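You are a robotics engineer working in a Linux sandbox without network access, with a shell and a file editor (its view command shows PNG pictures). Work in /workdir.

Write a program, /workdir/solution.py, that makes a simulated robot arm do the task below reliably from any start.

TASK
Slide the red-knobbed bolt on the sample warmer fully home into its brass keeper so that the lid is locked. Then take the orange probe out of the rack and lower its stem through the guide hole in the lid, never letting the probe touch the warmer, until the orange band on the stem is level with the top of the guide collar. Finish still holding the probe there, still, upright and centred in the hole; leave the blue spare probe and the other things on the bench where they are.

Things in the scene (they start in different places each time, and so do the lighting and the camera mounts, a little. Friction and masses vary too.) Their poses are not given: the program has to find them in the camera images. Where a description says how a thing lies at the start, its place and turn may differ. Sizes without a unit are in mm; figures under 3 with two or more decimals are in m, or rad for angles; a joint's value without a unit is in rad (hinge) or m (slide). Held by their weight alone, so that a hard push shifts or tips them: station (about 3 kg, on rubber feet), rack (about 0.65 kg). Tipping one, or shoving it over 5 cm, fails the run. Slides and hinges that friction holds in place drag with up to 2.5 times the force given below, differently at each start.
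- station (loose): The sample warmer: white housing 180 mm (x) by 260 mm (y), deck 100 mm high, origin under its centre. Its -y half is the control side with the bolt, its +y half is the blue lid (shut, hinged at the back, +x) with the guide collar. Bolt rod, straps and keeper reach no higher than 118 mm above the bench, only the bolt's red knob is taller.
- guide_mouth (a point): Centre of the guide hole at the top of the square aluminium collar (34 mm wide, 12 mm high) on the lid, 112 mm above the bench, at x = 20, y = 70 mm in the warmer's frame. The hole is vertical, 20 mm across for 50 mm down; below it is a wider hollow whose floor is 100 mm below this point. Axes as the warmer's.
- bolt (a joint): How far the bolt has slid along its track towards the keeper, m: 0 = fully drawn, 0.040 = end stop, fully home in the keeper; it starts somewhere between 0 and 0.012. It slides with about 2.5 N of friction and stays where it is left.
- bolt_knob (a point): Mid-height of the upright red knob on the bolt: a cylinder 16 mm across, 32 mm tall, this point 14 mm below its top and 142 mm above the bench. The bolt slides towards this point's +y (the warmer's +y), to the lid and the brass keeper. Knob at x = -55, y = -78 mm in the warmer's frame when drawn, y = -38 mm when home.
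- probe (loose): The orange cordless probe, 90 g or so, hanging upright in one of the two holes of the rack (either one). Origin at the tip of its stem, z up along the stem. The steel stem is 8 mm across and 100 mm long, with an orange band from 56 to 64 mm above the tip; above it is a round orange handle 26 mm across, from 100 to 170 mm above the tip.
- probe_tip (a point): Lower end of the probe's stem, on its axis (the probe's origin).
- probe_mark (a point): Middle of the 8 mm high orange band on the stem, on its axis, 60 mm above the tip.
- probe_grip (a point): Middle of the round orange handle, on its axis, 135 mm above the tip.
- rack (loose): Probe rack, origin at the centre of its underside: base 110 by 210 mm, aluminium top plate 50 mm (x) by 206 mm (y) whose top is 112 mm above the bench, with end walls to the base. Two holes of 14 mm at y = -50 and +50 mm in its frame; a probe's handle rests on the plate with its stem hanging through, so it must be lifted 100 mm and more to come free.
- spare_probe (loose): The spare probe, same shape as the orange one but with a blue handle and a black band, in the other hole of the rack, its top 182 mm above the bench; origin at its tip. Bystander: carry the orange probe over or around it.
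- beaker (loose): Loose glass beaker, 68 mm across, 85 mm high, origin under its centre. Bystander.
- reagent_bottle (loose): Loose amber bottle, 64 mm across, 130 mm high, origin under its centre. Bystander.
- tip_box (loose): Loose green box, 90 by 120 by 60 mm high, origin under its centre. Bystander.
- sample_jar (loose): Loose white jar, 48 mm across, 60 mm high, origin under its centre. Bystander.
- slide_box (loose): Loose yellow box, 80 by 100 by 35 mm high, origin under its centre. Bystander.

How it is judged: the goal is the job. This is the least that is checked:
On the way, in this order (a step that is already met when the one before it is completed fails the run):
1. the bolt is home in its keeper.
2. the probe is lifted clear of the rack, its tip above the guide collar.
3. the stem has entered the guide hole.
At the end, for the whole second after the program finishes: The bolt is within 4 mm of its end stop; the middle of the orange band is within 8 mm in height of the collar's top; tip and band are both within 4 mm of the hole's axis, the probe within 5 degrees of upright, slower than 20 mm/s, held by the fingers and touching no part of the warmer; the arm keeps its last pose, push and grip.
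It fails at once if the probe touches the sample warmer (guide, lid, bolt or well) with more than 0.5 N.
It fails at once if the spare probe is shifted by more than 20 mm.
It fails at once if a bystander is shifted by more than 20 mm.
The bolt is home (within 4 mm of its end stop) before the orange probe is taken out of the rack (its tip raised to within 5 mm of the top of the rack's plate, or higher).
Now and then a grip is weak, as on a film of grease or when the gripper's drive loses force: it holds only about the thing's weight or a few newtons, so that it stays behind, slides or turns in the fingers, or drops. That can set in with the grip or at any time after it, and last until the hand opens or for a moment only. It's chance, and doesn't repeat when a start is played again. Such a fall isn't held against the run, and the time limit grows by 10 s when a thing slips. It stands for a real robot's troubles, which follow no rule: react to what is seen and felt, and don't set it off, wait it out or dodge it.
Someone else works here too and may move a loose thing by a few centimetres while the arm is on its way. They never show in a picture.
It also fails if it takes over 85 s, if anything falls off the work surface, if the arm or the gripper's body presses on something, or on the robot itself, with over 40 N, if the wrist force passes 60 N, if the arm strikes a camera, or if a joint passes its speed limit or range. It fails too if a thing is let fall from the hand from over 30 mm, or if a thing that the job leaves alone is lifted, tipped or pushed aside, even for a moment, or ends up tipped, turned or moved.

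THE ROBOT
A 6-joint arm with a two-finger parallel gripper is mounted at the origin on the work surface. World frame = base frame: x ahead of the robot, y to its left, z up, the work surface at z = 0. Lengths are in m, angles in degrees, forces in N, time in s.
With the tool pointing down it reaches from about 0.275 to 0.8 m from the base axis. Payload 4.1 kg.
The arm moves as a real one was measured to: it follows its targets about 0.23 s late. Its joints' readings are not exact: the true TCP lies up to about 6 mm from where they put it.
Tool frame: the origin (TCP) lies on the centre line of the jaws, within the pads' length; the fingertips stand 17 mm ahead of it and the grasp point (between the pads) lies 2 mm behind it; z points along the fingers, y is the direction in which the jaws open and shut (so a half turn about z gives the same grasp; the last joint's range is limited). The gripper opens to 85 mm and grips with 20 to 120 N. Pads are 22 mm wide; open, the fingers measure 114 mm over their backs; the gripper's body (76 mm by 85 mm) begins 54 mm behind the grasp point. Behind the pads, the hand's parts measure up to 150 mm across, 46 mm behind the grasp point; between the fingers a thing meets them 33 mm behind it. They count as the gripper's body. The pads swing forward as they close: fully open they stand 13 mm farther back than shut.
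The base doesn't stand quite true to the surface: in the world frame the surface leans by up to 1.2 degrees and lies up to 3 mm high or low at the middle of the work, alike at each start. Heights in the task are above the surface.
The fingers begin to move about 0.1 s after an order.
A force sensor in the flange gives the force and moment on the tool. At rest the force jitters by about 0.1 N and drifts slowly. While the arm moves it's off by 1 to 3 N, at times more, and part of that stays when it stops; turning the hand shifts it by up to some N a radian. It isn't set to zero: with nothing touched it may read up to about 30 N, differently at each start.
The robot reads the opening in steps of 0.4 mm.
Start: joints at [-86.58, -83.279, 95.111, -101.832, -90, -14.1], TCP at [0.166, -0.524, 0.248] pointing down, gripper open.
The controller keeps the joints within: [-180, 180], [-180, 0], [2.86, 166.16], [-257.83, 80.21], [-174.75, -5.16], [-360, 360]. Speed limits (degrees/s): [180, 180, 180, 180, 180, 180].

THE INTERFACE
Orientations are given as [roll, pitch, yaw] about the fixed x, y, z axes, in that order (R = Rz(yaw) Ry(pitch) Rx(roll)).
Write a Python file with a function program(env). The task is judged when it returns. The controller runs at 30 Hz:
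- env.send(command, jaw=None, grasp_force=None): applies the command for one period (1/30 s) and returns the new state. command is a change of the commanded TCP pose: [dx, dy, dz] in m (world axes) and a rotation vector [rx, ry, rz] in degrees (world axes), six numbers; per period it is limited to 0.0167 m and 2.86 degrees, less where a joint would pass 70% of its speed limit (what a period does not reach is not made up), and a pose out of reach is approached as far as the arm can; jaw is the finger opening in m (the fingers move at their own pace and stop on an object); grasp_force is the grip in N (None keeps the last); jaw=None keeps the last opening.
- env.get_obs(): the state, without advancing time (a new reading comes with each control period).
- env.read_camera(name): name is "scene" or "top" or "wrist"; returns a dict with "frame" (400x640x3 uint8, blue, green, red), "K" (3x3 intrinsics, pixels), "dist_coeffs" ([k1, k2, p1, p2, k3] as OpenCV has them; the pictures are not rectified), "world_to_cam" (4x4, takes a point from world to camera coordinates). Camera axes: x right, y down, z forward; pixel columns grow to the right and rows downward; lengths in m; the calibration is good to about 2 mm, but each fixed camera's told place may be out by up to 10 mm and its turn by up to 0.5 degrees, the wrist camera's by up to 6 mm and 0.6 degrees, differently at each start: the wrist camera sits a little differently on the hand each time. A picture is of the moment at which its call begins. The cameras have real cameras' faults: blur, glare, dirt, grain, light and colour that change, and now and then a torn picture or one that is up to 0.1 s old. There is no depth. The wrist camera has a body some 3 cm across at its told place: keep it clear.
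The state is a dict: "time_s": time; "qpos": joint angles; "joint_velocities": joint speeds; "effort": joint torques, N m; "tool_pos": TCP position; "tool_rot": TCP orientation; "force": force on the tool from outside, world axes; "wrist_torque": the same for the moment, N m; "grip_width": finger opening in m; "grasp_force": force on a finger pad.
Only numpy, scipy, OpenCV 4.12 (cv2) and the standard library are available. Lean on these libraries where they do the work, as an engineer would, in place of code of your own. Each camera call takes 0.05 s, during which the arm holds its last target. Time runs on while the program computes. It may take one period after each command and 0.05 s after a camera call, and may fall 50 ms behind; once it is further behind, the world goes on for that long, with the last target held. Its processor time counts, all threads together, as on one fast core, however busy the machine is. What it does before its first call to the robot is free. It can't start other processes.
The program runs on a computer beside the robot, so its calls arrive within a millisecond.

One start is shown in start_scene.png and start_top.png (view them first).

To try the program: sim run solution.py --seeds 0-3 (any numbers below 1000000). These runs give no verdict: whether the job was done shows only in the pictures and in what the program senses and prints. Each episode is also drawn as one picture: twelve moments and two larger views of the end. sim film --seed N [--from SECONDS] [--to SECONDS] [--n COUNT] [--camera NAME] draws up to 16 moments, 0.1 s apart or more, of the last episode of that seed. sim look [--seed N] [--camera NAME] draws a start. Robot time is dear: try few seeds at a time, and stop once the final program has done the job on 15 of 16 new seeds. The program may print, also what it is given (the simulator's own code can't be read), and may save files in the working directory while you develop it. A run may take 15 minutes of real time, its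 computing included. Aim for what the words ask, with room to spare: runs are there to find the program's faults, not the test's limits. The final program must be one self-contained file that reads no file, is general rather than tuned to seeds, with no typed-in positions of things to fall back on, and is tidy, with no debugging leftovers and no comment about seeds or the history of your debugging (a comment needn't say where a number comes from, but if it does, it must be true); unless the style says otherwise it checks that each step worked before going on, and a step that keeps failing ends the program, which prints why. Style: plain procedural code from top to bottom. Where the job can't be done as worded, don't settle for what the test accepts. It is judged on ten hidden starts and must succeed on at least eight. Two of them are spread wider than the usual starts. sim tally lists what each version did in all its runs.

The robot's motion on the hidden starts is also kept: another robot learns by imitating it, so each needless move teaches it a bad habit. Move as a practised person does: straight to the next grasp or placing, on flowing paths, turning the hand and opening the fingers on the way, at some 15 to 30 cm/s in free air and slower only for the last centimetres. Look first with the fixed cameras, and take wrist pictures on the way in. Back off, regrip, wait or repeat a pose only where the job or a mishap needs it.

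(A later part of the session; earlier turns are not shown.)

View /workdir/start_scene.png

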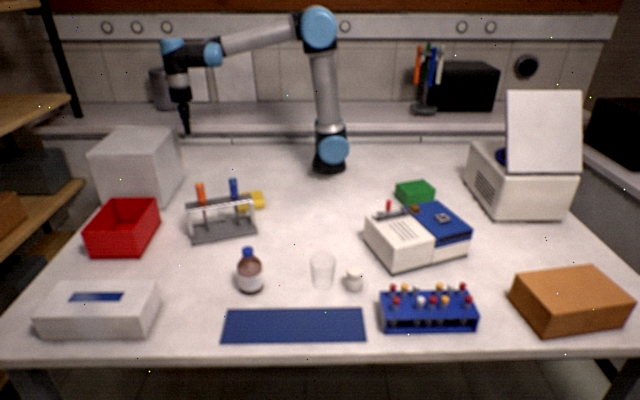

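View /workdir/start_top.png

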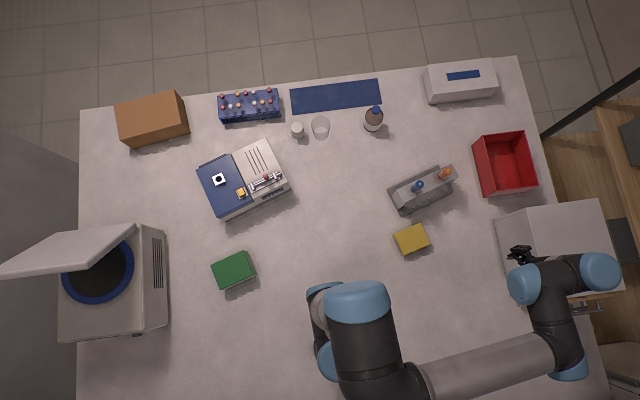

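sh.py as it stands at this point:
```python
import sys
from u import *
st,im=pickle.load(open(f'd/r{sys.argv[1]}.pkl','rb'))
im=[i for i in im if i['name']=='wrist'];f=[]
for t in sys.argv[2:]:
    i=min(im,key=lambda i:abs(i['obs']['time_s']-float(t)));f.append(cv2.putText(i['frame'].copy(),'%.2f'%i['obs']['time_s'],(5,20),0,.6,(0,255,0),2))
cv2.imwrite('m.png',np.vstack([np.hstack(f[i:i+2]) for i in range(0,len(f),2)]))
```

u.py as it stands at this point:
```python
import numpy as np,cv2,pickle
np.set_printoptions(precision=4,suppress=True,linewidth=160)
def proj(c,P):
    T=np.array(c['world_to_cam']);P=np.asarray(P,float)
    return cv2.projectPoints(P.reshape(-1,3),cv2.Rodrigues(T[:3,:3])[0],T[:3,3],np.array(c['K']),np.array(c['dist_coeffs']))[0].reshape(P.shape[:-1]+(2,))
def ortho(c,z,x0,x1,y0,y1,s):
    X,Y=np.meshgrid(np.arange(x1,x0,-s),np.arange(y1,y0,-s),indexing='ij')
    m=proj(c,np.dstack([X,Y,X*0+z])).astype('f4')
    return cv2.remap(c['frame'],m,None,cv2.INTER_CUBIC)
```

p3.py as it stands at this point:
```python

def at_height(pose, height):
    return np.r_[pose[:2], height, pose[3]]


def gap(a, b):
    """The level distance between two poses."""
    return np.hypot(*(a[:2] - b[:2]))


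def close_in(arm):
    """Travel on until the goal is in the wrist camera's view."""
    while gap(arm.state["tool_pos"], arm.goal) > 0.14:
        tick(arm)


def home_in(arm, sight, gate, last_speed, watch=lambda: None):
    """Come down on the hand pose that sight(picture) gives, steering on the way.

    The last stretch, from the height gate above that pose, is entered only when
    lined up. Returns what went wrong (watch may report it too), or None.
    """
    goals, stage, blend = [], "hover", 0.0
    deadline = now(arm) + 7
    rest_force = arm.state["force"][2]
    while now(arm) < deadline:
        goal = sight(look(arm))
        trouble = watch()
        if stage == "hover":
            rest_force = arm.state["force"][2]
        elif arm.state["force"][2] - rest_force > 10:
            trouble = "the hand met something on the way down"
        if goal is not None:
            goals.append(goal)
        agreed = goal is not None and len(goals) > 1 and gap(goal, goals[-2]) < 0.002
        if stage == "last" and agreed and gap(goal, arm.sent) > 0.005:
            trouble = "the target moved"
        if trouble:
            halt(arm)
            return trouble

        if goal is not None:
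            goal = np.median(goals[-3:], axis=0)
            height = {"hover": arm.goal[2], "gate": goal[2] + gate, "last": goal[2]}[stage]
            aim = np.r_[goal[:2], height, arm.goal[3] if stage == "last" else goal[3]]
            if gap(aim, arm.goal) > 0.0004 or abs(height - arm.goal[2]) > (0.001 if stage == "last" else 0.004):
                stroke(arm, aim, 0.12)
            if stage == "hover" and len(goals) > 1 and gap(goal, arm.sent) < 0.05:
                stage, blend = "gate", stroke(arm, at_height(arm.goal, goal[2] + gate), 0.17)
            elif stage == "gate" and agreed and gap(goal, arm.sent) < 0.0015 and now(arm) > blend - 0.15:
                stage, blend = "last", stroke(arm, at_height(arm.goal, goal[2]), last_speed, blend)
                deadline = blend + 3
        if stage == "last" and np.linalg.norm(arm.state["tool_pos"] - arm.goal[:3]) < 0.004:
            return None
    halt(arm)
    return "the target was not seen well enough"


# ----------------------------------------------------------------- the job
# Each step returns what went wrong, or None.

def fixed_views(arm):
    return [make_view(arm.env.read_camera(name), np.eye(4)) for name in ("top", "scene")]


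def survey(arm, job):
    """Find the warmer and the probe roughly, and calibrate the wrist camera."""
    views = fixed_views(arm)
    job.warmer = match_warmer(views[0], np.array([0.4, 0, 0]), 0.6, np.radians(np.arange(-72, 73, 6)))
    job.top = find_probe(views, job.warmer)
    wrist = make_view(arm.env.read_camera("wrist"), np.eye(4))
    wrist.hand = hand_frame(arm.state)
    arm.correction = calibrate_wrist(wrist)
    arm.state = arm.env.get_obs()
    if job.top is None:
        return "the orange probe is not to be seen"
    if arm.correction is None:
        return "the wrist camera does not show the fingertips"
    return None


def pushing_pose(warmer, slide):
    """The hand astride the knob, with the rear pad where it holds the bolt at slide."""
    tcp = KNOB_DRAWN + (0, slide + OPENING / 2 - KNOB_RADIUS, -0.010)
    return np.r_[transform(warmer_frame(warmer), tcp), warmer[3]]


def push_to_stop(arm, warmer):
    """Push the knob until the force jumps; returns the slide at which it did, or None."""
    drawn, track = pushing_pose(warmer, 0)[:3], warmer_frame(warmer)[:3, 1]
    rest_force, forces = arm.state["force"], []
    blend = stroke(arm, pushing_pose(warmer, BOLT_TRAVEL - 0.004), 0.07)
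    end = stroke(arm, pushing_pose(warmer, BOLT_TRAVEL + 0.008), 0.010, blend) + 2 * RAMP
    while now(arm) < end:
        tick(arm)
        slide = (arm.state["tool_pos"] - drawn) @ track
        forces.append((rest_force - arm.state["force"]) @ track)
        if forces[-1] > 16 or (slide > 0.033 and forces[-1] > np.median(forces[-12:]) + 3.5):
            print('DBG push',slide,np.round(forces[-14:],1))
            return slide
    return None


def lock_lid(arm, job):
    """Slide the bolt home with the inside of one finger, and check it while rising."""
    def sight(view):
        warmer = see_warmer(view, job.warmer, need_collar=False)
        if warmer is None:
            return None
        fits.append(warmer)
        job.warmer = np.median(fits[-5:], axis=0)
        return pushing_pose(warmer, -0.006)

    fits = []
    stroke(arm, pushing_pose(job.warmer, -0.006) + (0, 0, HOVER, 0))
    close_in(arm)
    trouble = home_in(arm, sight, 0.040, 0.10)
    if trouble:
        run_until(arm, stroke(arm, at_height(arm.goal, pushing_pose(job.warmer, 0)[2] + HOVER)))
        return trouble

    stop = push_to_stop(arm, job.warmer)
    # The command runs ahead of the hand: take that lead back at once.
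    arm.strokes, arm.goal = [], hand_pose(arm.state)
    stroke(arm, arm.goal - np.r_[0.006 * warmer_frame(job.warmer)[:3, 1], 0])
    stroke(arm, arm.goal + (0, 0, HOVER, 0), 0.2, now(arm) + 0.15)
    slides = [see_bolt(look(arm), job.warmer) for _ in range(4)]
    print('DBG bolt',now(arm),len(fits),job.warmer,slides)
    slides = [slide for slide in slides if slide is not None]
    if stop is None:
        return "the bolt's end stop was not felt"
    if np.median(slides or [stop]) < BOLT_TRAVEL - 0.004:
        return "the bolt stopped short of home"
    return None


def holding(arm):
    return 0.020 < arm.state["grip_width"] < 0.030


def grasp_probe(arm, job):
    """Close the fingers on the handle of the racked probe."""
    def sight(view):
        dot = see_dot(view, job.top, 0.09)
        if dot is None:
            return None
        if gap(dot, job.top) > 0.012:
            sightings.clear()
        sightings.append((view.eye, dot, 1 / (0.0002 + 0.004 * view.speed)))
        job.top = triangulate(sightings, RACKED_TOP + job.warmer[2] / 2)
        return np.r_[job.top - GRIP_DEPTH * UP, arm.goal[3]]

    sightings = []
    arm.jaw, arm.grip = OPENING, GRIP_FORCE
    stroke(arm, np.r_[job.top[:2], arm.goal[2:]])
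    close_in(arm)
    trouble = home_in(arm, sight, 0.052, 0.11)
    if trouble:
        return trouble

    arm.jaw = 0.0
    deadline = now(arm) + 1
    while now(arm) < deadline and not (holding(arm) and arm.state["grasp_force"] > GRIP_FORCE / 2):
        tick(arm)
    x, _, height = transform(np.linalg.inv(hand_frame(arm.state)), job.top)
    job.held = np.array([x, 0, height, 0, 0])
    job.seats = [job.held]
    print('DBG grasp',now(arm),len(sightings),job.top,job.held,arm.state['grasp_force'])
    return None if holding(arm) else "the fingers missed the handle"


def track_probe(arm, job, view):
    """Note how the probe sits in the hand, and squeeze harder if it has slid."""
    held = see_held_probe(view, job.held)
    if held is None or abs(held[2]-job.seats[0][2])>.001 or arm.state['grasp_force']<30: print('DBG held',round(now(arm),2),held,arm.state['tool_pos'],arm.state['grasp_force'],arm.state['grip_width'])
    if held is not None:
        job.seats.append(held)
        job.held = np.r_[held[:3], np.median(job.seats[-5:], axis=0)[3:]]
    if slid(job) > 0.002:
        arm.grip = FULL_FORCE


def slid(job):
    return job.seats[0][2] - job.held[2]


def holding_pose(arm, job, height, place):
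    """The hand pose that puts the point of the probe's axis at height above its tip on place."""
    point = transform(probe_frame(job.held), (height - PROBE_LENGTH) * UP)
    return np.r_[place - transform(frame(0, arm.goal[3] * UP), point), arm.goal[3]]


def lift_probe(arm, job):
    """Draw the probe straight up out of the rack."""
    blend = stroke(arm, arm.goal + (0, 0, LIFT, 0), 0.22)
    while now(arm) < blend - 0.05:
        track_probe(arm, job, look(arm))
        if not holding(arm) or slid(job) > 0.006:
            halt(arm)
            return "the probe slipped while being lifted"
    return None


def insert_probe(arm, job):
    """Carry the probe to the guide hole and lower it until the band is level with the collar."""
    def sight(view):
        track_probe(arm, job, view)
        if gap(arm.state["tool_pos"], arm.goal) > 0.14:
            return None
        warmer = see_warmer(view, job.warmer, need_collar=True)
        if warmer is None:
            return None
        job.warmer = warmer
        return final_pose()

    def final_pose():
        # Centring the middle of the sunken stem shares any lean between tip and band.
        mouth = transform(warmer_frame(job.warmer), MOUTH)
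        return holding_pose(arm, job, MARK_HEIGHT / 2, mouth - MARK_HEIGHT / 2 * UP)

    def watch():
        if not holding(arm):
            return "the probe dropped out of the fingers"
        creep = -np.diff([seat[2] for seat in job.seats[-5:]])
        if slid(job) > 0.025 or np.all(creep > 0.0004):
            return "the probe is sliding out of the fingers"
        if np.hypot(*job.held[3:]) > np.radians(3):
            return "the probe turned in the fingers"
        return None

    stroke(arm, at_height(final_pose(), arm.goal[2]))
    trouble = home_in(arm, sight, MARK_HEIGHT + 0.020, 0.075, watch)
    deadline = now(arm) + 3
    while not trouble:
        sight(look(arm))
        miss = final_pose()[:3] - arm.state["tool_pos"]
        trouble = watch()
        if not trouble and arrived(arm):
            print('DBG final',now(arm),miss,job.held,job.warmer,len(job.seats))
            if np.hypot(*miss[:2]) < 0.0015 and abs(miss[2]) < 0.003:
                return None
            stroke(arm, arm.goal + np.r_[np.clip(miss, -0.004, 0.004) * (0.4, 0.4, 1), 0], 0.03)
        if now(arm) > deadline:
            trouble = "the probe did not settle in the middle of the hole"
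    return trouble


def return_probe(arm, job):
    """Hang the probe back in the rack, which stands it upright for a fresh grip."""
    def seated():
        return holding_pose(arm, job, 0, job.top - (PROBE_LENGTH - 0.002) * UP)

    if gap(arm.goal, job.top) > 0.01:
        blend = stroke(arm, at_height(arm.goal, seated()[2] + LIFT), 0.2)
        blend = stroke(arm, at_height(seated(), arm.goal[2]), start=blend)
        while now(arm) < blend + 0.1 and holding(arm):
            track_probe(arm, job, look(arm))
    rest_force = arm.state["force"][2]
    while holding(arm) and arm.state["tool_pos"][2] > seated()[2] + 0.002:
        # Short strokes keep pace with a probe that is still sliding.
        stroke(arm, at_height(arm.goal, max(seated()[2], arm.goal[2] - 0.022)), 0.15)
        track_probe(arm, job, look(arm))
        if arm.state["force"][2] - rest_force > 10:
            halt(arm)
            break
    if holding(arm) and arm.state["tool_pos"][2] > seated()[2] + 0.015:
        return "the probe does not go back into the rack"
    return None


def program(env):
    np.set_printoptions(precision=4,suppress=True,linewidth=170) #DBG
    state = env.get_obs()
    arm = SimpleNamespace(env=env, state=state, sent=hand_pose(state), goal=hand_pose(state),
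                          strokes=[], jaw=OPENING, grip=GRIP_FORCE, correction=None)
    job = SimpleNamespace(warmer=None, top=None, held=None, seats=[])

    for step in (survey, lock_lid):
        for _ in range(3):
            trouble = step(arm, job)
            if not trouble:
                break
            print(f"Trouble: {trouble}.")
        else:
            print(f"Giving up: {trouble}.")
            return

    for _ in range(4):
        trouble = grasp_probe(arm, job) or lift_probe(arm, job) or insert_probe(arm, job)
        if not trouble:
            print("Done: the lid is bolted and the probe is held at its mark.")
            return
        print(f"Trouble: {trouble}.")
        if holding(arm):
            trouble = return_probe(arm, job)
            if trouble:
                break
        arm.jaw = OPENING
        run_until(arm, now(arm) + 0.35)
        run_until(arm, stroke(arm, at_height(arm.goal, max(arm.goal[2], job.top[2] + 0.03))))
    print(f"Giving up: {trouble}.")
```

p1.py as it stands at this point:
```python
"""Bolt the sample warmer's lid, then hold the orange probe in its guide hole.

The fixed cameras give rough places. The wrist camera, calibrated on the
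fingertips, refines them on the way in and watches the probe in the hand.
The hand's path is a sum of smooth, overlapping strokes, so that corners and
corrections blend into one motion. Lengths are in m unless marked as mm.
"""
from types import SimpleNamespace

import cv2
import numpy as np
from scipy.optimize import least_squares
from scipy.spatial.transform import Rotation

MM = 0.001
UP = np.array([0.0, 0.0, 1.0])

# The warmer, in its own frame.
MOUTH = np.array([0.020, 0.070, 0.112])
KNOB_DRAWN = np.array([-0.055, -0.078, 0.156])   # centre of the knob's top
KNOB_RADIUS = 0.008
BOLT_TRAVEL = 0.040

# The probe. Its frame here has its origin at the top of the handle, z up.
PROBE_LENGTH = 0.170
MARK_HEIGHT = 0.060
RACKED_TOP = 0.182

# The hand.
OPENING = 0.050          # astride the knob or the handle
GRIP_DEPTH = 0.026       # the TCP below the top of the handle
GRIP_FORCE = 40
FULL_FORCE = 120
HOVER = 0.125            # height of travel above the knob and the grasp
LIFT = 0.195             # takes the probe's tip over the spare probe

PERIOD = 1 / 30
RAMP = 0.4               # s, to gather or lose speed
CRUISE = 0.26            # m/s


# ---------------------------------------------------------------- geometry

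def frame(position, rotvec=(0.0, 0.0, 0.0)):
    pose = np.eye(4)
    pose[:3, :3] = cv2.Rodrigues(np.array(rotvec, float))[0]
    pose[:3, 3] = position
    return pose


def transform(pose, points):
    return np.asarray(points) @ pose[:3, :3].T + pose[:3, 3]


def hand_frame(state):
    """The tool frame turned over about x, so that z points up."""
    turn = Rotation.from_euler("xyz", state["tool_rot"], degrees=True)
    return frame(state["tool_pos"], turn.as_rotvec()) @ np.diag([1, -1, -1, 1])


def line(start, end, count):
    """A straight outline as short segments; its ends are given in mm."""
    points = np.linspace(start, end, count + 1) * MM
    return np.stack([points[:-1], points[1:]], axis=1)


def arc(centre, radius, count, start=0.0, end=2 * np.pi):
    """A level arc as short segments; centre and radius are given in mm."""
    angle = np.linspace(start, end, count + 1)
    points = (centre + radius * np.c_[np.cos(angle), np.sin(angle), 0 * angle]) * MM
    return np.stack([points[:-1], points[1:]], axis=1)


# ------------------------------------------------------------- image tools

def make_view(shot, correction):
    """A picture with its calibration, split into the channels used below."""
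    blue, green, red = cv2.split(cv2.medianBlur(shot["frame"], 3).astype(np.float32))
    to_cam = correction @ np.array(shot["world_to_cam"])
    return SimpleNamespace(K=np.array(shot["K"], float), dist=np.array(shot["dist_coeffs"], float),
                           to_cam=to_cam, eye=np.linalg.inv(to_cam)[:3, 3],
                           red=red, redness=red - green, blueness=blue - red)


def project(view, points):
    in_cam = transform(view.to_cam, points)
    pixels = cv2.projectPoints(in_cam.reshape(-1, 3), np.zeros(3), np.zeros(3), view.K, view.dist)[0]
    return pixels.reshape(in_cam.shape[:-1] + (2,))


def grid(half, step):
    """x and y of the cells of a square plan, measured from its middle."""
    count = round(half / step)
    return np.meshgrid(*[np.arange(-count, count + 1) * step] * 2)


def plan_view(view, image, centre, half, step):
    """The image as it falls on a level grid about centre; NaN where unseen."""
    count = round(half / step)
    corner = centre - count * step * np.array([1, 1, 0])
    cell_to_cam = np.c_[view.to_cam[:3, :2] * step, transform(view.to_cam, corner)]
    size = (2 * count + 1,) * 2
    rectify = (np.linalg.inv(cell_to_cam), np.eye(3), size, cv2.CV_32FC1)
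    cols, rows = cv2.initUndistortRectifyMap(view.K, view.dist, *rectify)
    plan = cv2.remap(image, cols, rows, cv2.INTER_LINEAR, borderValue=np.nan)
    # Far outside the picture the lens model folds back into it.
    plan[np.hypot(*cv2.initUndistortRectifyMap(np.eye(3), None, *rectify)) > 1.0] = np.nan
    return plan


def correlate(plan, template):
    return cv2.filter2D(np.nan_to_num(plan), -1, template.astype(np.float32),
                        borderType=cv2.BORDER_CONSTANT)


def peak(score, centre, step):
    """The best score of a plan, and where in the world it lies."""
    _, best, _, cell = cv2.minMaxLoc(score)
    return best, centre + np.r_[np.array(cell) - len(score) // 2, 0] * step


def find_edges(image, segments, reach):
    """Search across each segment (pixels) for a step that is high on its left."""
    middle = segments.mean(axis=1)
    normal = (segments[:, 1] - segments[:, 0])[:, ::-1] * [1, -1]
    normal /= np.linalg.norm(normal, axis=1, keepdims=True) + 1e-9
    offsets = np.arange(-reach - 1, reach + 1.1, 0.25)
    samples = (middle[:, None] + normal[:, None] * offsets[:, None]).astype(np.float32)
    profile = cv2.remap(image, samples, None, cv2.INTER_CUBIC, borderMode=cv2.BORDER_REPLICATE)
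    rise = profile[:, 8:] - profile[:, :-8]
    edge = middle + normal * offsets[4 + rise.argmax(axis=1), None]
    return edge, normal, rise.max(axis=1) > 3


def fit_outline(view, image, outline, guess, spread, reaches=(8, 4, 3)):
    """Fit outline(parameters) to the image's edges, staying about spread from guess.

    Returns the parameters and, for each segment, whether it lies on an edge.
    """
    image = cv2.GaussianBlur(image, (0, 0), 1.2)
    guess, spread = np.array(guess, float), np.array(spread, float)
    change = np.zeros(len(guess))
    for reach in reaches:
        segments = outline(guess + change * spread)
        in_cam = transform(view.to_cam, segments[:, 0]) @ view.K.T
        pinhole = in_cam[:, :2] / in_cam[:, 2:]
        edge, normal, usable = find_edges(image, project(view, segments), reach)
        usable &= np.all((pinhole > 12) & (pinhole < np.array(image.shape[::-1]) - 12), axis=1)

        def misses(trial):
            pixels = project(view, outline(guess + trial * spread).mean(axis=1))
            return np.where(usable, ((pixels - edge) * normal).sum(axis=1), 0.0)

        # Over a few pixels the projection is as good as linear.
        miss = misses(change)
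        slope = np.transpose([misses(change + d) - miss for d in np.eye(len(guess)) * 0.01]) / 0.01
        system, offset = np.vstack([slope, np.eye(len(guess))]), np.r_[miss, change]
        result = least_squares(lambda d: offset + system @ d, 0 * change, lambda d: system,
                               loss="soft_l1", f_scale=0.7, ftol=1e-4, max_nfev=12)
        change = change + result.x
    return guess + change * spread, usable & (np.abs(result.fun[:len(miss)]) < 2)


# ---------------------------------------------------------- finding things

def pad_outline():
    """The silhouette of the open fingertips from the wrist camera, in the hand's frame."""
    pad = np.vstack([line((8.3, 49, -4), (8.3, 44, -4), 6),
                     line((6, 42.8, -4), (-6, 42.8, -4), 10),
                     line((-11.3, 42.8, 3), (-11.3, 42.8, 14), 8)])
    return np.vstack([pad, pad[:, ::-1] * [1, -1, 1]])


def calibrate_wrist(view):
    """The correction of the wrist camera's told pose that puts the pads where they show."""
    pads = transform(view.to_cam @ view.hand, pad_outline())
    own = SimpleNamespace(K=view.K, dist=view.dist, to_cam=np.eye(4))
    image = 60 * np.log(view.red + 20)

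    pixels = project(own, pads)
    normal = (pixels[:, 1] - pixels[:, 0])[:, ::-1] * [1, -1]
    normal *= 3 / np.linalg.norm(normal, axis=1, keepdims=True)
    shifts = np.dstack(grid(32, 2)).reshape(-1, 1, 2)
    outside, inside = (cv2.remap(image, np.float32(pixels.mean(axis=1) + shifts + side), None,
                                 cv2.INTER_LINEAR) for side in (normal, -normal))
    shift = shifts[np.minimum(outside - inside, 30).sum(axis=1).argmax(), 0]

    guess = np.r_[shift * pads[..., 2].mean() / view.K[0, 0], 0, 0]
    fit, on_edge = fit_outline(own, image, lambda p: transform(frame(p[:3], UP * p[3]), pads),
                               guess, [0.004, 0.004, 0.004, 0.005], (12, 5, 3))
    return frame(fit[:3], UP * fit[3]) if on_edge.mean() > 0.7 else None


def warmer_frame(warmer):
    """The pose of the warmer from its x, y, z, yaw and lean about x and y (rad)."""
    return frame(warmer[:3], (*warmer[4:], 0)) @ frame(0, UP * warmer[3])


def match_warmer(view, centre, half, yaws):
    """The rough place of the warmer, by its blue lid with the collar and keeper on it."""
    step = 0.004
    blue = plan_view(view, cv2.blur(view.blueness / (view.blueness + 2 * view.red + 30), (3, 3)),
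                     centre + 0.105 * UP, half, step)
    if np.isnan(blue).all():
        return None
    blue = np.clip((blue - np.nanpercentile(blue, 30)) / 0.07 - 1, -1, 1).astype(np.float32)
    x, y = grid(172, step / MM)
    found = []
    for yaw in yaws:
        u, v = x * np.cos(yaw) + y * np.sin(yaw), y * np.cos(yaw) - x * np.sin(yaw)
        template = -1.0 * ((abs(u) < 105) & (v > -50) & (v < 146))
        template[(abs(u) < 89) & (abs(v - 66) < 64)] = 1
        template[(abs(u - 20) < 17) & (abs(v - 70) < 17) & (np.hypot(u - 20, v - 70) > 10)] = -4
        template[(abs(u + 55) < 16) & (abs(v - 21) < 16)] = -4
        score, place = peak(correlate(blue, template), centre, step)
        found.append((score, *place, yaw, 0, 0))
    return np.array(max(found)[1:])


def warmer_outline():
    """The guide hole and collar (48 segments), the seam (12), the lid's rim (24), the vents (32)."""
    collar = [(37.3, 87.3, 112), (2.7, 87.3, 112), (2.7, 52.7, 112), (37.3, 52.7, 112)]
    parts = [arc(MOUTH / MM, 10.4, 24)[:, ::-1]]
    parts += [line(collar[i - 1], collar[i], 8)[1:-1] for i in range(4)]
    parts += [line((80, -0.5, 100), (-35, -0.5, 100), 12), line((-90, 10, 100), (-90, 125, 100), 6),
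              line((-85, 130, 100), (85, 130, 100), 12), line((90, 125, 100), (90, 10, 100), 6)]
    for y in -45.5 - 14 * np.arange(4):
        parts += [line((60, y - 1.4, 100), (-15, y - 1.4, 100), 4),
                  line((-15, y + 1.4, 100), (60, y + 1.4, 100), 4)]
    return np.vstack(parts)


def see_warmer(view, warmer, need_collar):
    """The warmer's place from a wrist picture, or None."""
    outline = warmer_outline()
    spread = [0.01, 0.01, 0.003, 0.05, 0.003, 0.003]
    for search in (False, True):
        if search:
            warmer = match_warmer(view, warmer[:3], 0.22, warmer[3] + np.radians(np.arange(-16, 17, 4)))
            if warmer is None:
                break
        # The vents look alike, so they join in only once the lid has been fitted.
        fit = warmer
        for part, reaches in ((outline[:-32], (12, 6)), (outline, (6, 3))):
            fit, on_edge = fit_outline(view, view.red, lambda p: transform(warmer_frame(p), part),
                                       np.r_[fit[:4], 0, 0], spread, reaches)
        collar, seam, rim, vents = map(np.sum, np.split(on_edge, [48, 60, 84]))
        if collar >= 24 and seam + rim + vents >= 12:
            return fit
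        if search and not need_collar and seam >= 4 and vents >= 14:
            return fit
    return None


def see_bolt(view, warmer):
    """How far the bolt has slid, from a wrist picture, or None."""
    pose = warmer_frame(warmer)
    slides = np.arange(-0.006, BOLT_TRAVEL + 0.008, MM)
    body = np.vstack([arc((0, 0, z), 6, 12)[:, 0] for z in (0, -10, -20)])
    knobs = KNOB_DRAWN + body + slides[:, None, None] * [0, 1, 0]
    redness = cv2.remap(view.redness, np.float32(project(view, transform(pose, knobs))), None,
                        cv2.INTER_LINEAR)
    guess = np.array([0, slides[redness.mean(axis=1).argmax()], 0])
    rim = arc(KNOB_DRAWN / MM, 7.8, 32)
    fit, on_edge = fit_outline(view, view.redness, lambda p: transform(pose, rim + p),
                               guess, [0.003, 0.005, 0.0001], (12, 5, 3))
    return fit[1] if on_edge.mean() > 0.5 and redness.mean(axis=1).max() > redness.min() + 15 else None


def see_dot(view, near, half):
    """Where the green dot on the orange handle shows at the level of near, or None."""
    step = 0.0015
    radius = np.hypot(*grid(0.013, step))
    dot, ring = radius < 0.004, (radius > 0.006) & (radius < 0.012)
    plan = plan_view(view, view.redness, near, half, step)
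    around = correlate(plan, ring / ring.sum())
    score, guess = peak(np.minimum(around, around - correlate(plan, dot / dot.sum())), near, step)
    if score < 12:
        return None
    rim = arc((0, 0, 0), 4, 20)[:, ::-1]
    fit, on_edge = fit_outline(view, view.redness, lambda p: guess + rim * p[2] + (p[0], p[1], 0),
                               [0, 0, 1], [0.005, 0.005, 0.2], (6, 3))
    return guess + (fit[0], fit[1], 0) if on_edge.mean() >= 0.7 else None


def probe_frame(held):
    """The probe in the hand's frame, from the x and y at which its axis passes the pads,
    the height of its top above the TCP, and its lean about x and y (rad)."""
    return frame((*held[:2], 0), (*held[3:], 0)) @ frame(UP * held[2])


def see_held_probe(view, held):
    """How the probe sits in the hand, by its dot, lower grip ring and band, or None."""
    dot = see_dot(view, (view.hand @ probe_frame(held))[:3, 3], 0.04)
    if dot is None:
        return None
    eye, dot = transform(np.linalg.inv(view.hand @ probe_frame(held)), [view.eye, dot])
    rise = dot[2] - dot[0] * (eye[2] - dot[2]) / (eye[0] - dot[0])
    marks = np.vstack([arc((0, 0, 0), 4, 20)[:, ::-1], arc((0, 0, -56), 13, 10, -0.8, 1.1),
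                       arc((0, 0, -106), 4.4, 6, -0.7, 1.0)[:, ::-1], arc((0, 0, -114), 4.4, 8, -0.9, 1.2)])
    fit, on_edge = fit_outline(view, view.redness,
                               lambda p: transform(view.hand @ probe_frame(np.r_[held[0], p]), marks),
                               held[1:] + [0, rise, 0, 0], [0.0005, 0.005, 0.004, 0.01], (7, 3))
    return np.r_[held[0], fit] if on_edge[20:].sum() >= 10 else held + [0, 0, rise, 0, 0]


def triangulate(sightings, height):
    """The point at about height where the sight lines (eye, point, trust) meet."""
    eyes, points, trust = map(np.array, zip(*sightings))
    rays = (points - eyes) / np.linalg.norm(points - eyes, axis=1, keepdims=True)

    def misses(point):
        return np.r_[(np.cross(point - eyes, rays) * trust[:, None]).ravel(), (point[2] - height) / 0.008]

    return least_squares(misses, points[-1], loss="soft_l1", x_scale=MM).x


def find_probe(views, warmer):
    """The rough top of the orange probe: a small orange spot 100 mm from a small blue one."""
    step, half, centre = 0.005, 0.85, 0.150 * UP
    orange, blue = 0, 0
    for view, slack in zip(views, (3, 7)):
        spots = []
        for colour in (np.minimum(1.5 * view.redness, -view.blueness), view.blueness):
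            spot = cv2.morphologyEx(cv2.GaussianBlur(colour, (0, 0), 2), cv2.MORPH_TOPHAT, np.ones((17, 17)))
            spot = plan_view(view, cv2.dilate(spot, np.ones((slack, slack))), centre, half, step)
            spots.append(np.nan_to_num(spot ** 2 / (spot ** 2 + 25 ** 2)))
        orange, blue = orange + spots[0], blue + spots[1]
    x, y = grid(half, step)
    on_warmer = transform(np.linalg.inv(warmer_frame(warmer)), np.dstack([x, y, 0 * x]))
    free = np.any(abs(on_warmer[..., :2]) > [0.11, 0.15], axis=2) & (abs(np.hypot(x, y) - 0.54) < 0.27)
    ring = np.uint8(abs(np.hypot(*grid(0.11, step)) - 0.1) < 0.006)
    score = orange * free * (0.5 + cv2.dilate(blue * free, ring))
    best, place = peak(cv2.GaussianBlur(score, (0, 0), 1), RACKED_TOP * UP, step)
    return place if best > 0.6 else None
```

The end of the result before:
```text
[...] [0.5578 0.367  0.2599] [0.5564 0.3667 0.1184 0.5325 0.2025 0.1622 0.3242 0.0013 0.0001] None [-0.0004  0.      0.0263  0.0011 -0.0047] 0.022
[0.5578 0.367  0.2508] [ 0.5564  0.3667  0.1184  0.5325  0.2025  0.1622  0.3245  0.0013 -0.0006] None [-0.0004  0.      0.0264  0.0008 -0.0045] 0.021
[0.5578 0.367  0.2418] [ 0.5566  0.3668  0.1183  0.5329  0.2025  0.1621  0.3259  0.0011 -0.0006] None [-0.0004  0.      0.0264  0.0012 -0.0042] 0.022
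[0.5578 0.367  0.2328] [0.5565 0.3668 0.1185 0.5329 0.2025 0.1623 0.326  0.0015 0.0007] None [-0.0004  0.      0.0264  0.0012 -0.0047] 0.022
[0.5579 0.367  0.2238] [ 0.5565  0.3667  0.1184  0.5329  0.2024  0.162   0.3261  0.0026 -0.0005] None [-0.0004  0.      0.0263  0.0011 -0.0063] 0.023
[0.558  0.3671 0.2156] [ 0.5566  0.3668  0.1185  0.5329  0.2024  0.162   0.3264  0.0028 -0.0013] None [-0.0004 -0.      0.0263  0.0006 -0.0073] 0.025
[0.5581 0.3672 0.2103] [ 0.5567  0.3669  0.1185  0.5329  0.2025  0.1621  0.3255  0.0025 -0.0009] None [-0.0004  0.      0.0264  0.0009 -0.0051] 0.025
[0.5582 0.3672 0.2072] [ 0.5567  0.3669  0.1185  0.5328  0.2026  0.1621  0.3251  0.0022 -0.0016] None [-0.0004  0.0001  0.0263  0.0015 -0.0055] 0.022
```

```bash
cd /workdir; cat p1.py p2.py p3.py > dev.py; cat > ed.py <<'E'
def rep(a,b):
    s=open('dev.py').read(); assert a in s,a; open('dev.py','w').write(s.replace(a,b))
def between(a,b,new):
    s=open('dev.py').read(); i=s.index(a); j=s.index(b,i) if b else len(s); open('dev.py','w').write(s[:i]+new+s[j:])
E
python3 - <<'E'
from ed import *
rep(", need_collar=False","");rep(", need_collar=True","");rep(", need_collar)",")")
between("        collar, seam, rim, vents =","    return None\n\n\ndef see_bolt",'''        collar, seam, front, side, back, vents = map(np.sum, np.split(on_edge, [48, 60, 66, 78, 84]))
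        close_up = view.eye[2] < 0.36
        if collar >= 24 and on_edge[48:].sum() >= 12:
            return fit
        if seam >= 4 and side + vents >= 14 and (front + back >= 4 or close_up):
            return fit
''')
E
cat dev.py rec.py > t.py; sim run t.py --seeds 2-5
```

```text
seed 2: stopped at 9.62 s: the force at the wrist passed 60 N (9.62 s, 0.21 s of it while the program computed)
  peaks (forces smoothed over 0.04 s; joint_speed as a share of its limit): {'wrist_N': 65.92, 'joint_speed': 0.21}; upsets: ['station was moved 19 mm at 4.3 s']
  printed:
    DBG bolt 8.0583 8 [ 0.5879  0.1376  0.0044 -0.2744  0.0009 -0.0009] [None, None, None, None]
    Trouble: the bolt's end stop was not felt.
    REC 02456280
seed 3: stopped at 34.40 s: the program stopped with an error, or used up its computing time (34.4 s, 0.15 s of it while the program computed)
  peaks (forces smoothed over 0.04 s; joint_speed as a share of its limit): {'wrist_N': 49.52, 'joint_speed': 0.21}; upsets: ['station was moved 25 mm at 2.9 s']
  printed:
    Traceback (most recent call last):
      File "/workdir/t.py", line 724, in program
        print('REC',tag); _pk.dump((r.st,r.im),open('d/r%s.pkl'%tag,'wb'))
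                          ~~~~~~~~^^^^^^^^^^^^^^^^^^^^^^^^^^^^^^^^^^^^^^^^
    OSError: [Errno 27] File too large
    DBG push 0.04021460737858742 [3.6 3.2 3.2 3.4 3.3 3.4 3.3 3.5 3.5 3.6 3.5 3.4 3.1 7.1]
    DBG bolt 6.9833 6 [0.6046 0.066  0.0031 0.0634 0.001  0.0007] [np.float64(0.04043797532634161), np.float64(0.04011565810763238), np.float64(0.04012961435796622), np.float64(0.04033459200539697)]
    DBG grasp 10.2667 11 [ 0.5351 -0.3306  0.1835] [-0.0004  0.      0.0253  0.      0.    ] 39.150715470314026
    DBG held 10.57 [-0.0004 -0.0003  0.0245  0.004  -0.0107] [ 0.5353 -0.3306  0.1608] 4.33126375079155 0.025675
    DBG held 10.72 [-0.0004 -0.0002  0.0146  0.0037 -0.0065] [ 0.5354 -0.3307  0.1742] 2.505550794303417 0.025675
    Trouble: the probe slipped while being lifted.
    DBG held 10.87 [-0.0004 -0.0002 -0.0061  0.0013  0.0287] [ 0.5357 -0.331   0.1947] 2.9483558982610703 0.025675
    DBG held 11.02 [-0.0004  0.0001 -0.0175  0.0013  0.0159] [ 0.5356 -0.3309  0.2015] 0.0 0.014615
    Trouble: the target was not seen well enough.
    Trouble: the target was not seen well enough.
    Trouble: the target was not seen well enough.
    Giving up: the target was not seen well enough.
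    REC 28669869
seed 4: ran (17.12 s, 0.22 s of it while the program computed)
  peaks (forces smoothed over 0.04 s; joint_speed as a share of its limit): {'wrist_N': 9.31, 'joint_speed': 0.19}
  printed:
    DBG push 0.04063173916080578 [5.1 5.4 5.2 5.  4.9 4.6 4.7 4.5 4.6 4.8 5.  4.8 7.2 9.5]
    DBG bolt 7.3583 7 [ 0.6436  0.0664  0.003  -0.2818  0.0017  0.0001] [np.float64(0.04070448979035364), np.float64(0.04045308159727481), np.float64(0.04047214984499097), np.float64(0.0405608637293747)]
    DBG grasp 10.6417 11 [ 0.5129 -0.3068  0.1845] [-0.0004  0.      0.0255  0.      0.    ] 39.141170382499695
    DBG held 11.09 [-0.0004 -0.0002  0.0245  0.0004 -0.0062] [ 0.513  -0.3071  0.1749] 39.25232648849487 0.024885
    DBG held 13.64 [-0.0004 -0.0001  0.0245  0.0034 -0.0012] [0.6704 0.0941 0.3536] 39.25789296627045 0.024885
    DBG held 13.79 [-0.0004 -0.0001  0.0245  0.0017 -0.0014] [0.6784 0.1156 0.3511] 39.257508516311646 0.024885
    DBG held 13.94 [-0.0004 -0.0001  0.0244  0.002  -0.0011] [0.6817 0.1245 0.3406] 39.257240295410156 0.024885
    DBG held 14.09 [-0.0004 -0.0001  0.0245  0.0021 -0.0009] [0.6829 0.1272 0.3213] 39.258034229278564 0.024885
    DBG held 14.99 [-0.0004 -0.0001  0.0245  0.0026 -0.0016] [0.6834 0.1273 0.2326] 39.25734579563141 0.024885
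    DBG held 15.14 [-0.0004 -0.0001  0.0245  0.0027 -0.0022] [0.6834 0.1273 0.2214] 39.2572420835495 0.024885
    DBG held 15.29 [-0.0004 -0.0001  0.0245  0.0026 -0.0018] [0.6834 0.1273 0.2112] 39.25743341445923 0.024885
    DBG final 15.7417 [ 0.0004 -0.0001  0.0007] [-0.0004 -0.0001  0.0247  0.0026 -0.0005] [ 0.6448  0.0665  0.0041 -0.2842  0.0053 -0.0018] 35
    Done: the lid is bolted and the probe is held at its mark.
    REC 73082996
seed 5: ran (17.71 s, 0.28 s of it while the program computed)
  peaks (forces smoothed over 0.04 s; joint_speed as a share of its limit): {'wrist_N': 13.24, 'joint_speed': 0.21}
  printed:
    DBG push 0.04071840691656988 [ 5.7  6.   6.1  5.9  6.   6.   6.4  6.6  6.2  6.1  5.8  5.8  7.5 10. ]
    DBG bolt 7.55 5 [ 0.5785  0.1513  0.0039 -0.1377  0.0008 -0.0002] [np.float64(0.040738366563219754), np.float64(0.04047870386793063), np.float64(0.040465752407864646), np.float64(0.040563868034015)]
    DBG grasp 11.0833 12 [ 0.399  -0.244   0.1838] [-0.0003  0.      0.0262  0.      0.    ] 39.08952176570892
    DBG final 16.3333 [0.     0.0001 0.0007] [-0.0003 -0.      0.0256  0.0011 -0.0037] [ 0.5795  0.1513  0.0047 -0.1402  0.0039 -0.0013] 36
    Done: the lid is bolted and the probe is held at its mark.
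    REC 12275413
seed 2 drawn, picture: /workdir/pics/film_18_2.png
seed 3 drawn, picture: /workdir/pics/film_18_3.png
seed 4 drawn, picture: /workdir/pics/film_18_4.png
seed 5 drawn, picture: /workdir/pics/film_18_5.png
4 run
```

```bash
cd /workdir; python3 sh.py 02456280 3.9 4.2 4.35 4.5 4.65 4.8 7.6 8.0 8.6 9.3; python3 -c "
from u import *
st,im=pickle.load(open('d/r02456280.pkl','rb'))
for s in st[90::4]:print(round(s['time_s'],2),s['tool_pos'],s['force'])"; ls -la d/r*
```

View /workdir/m.png

View /workdir/pics/film_18_3.png

```text
3.49 [0.5191 0.0788 0.2707] [-0.3159  0.635  -8.3491]
3.67 [0.5219 0.0883 0.2699] [-0.3358 -0.3812 -7.9524]
3.91 [0.5194 0.0887 0.2546] [-0.4014  1.2632 -7.3644]
4.09 [0.5187 0.088  0.2295] [ 0.2872 -0.2527 -8.7854]
4.28 [0.5182 0.0877 0.2026] [ 0.2255  0.5531 -7.7978]
4.56 [0.5172 0.0876 0.1695] [ 0.304   0.7075 -9.0243]
4.74 [0.5168 0.0878 0.1569] [ 0.1688  0.3174 -8.5116]
4.92 [0.5166 0.0879 0.1516] [-0.4264  0.078  -8.4743]
5.06 [0.5166 0.0883 0.1505] [-0.3393  0.3102 -8.6082]
5.19 [0.5172 0.0903 0.1501] [-0.1474 -0.1052 -8.695 ]
5.33 [0.5187 0.0953 0.1501] [-0.1375  0.0109 -8.6344]
5.46 [0.5208 0.1027 0.1501] [-2.5167 -2.6043 -8.4258]
5.59 [0.5231 0.1108 0.1501] [-3.1527 -1.983  -7.9149]
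5.72 [0.5254 0.1188 0.1502] [-2.0616 -2.7216 -7.4363]
5.86 [0.5271 0.1248 0.1502] [-2.7781 -3.0959 -7.8705]
5.99 [0.528  0.1283 0.1503] [-2.7533 -2.2314 -7.9739]
6.12 [0.5286 0.1304 0.1503] [-2.5482 -1.9091 -7.8767]
6.26 [0.529  0.1319 0.1502] [-2.1525 -2.7502 -7.8972]
6.39 [0.5294 0.1333 0.1503] [-2.5606 -2.3698 -8.4231]
6.53 [0.5298 0.1346 0.1503] [-2.8671 -2.6842 -8.2547]
6.66 [0.53   0.1358 0.1502] [-5.3164 -3.3239 -7.55  ]
6.79 [0.5303 0.1371 0.1501] [-4.9591 -2.3166 -7.7262]
6.92 [0.5306 0.1383 0.1501] [-5.0169 -2.1806 -7.3233]
7.06 [0.5308 0.1391 0.1502] [-5.1647 -2.4215 -7.5141]
7.19 [0.5309 0.1395 0.1501] [-5.2713 -2.5815 -7.4685]
7.33 [0.531  0.1396 0.1501] [-5.6684 -2.3448 -7.4547]
7.46 [0.531  0.1396 0.1501] [-5.6647 -2.2534 -7.4203]
7.64 [0.5309 0.1394 0.1501] [-3.491  -0.3245 -7.7952]
7.83 [0.5303 0.1377 0.1507] [-1.7179  1.4504 -9.4836]
8.01 [0.5296 0.1351 0.1597] [-0.3181  0.3906 -9.2074]
8.24 [0.5298 0.1336 0.1941] [-0.3601  0.893  -8.9816]
8.43 [0.5282 0.1251 0.2287] [ 0.6916  0.1825 -8.3812]
8.61 [0.5274 0.1031 0.2567] [-0.3092 -0.0127 -8.6119]
8.84 [0.5327 0.0841 0.2555] [-0.7271 -0.1468 -7.3267]
9.03 [0.5345 0.0799 0.2319] [-0.9751 -0.5847 -8.9702]
9.21 [0.5342 0.0787 0.2074] [ 0.3706  0.2812 -9.7809]
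9.44 [0.5337 0.0785 0.1847] [ 0.5604  0.2    -8.2409]
-rw-r--r-- 1 agent agent 22454712 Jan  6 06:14 d/r02456280.pkl
-rw-r--r-- 1 agent agent 60279527 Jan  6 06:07 d/r07971088.pkl
-rw-r--r-- 1 agent agent 54084864 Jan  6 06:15 d/r12275413.pkl
-rw-r--r-- 1 agent agent 67108864 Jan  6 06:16 d/r28669869.pkl
-rw-r--r-- 1 agent agent 20380702 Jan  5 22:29 d/r32479622.pkl
-rw-r--r-- 1 agent agent 52538306 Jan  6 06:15 d/r73082996.pkl
```

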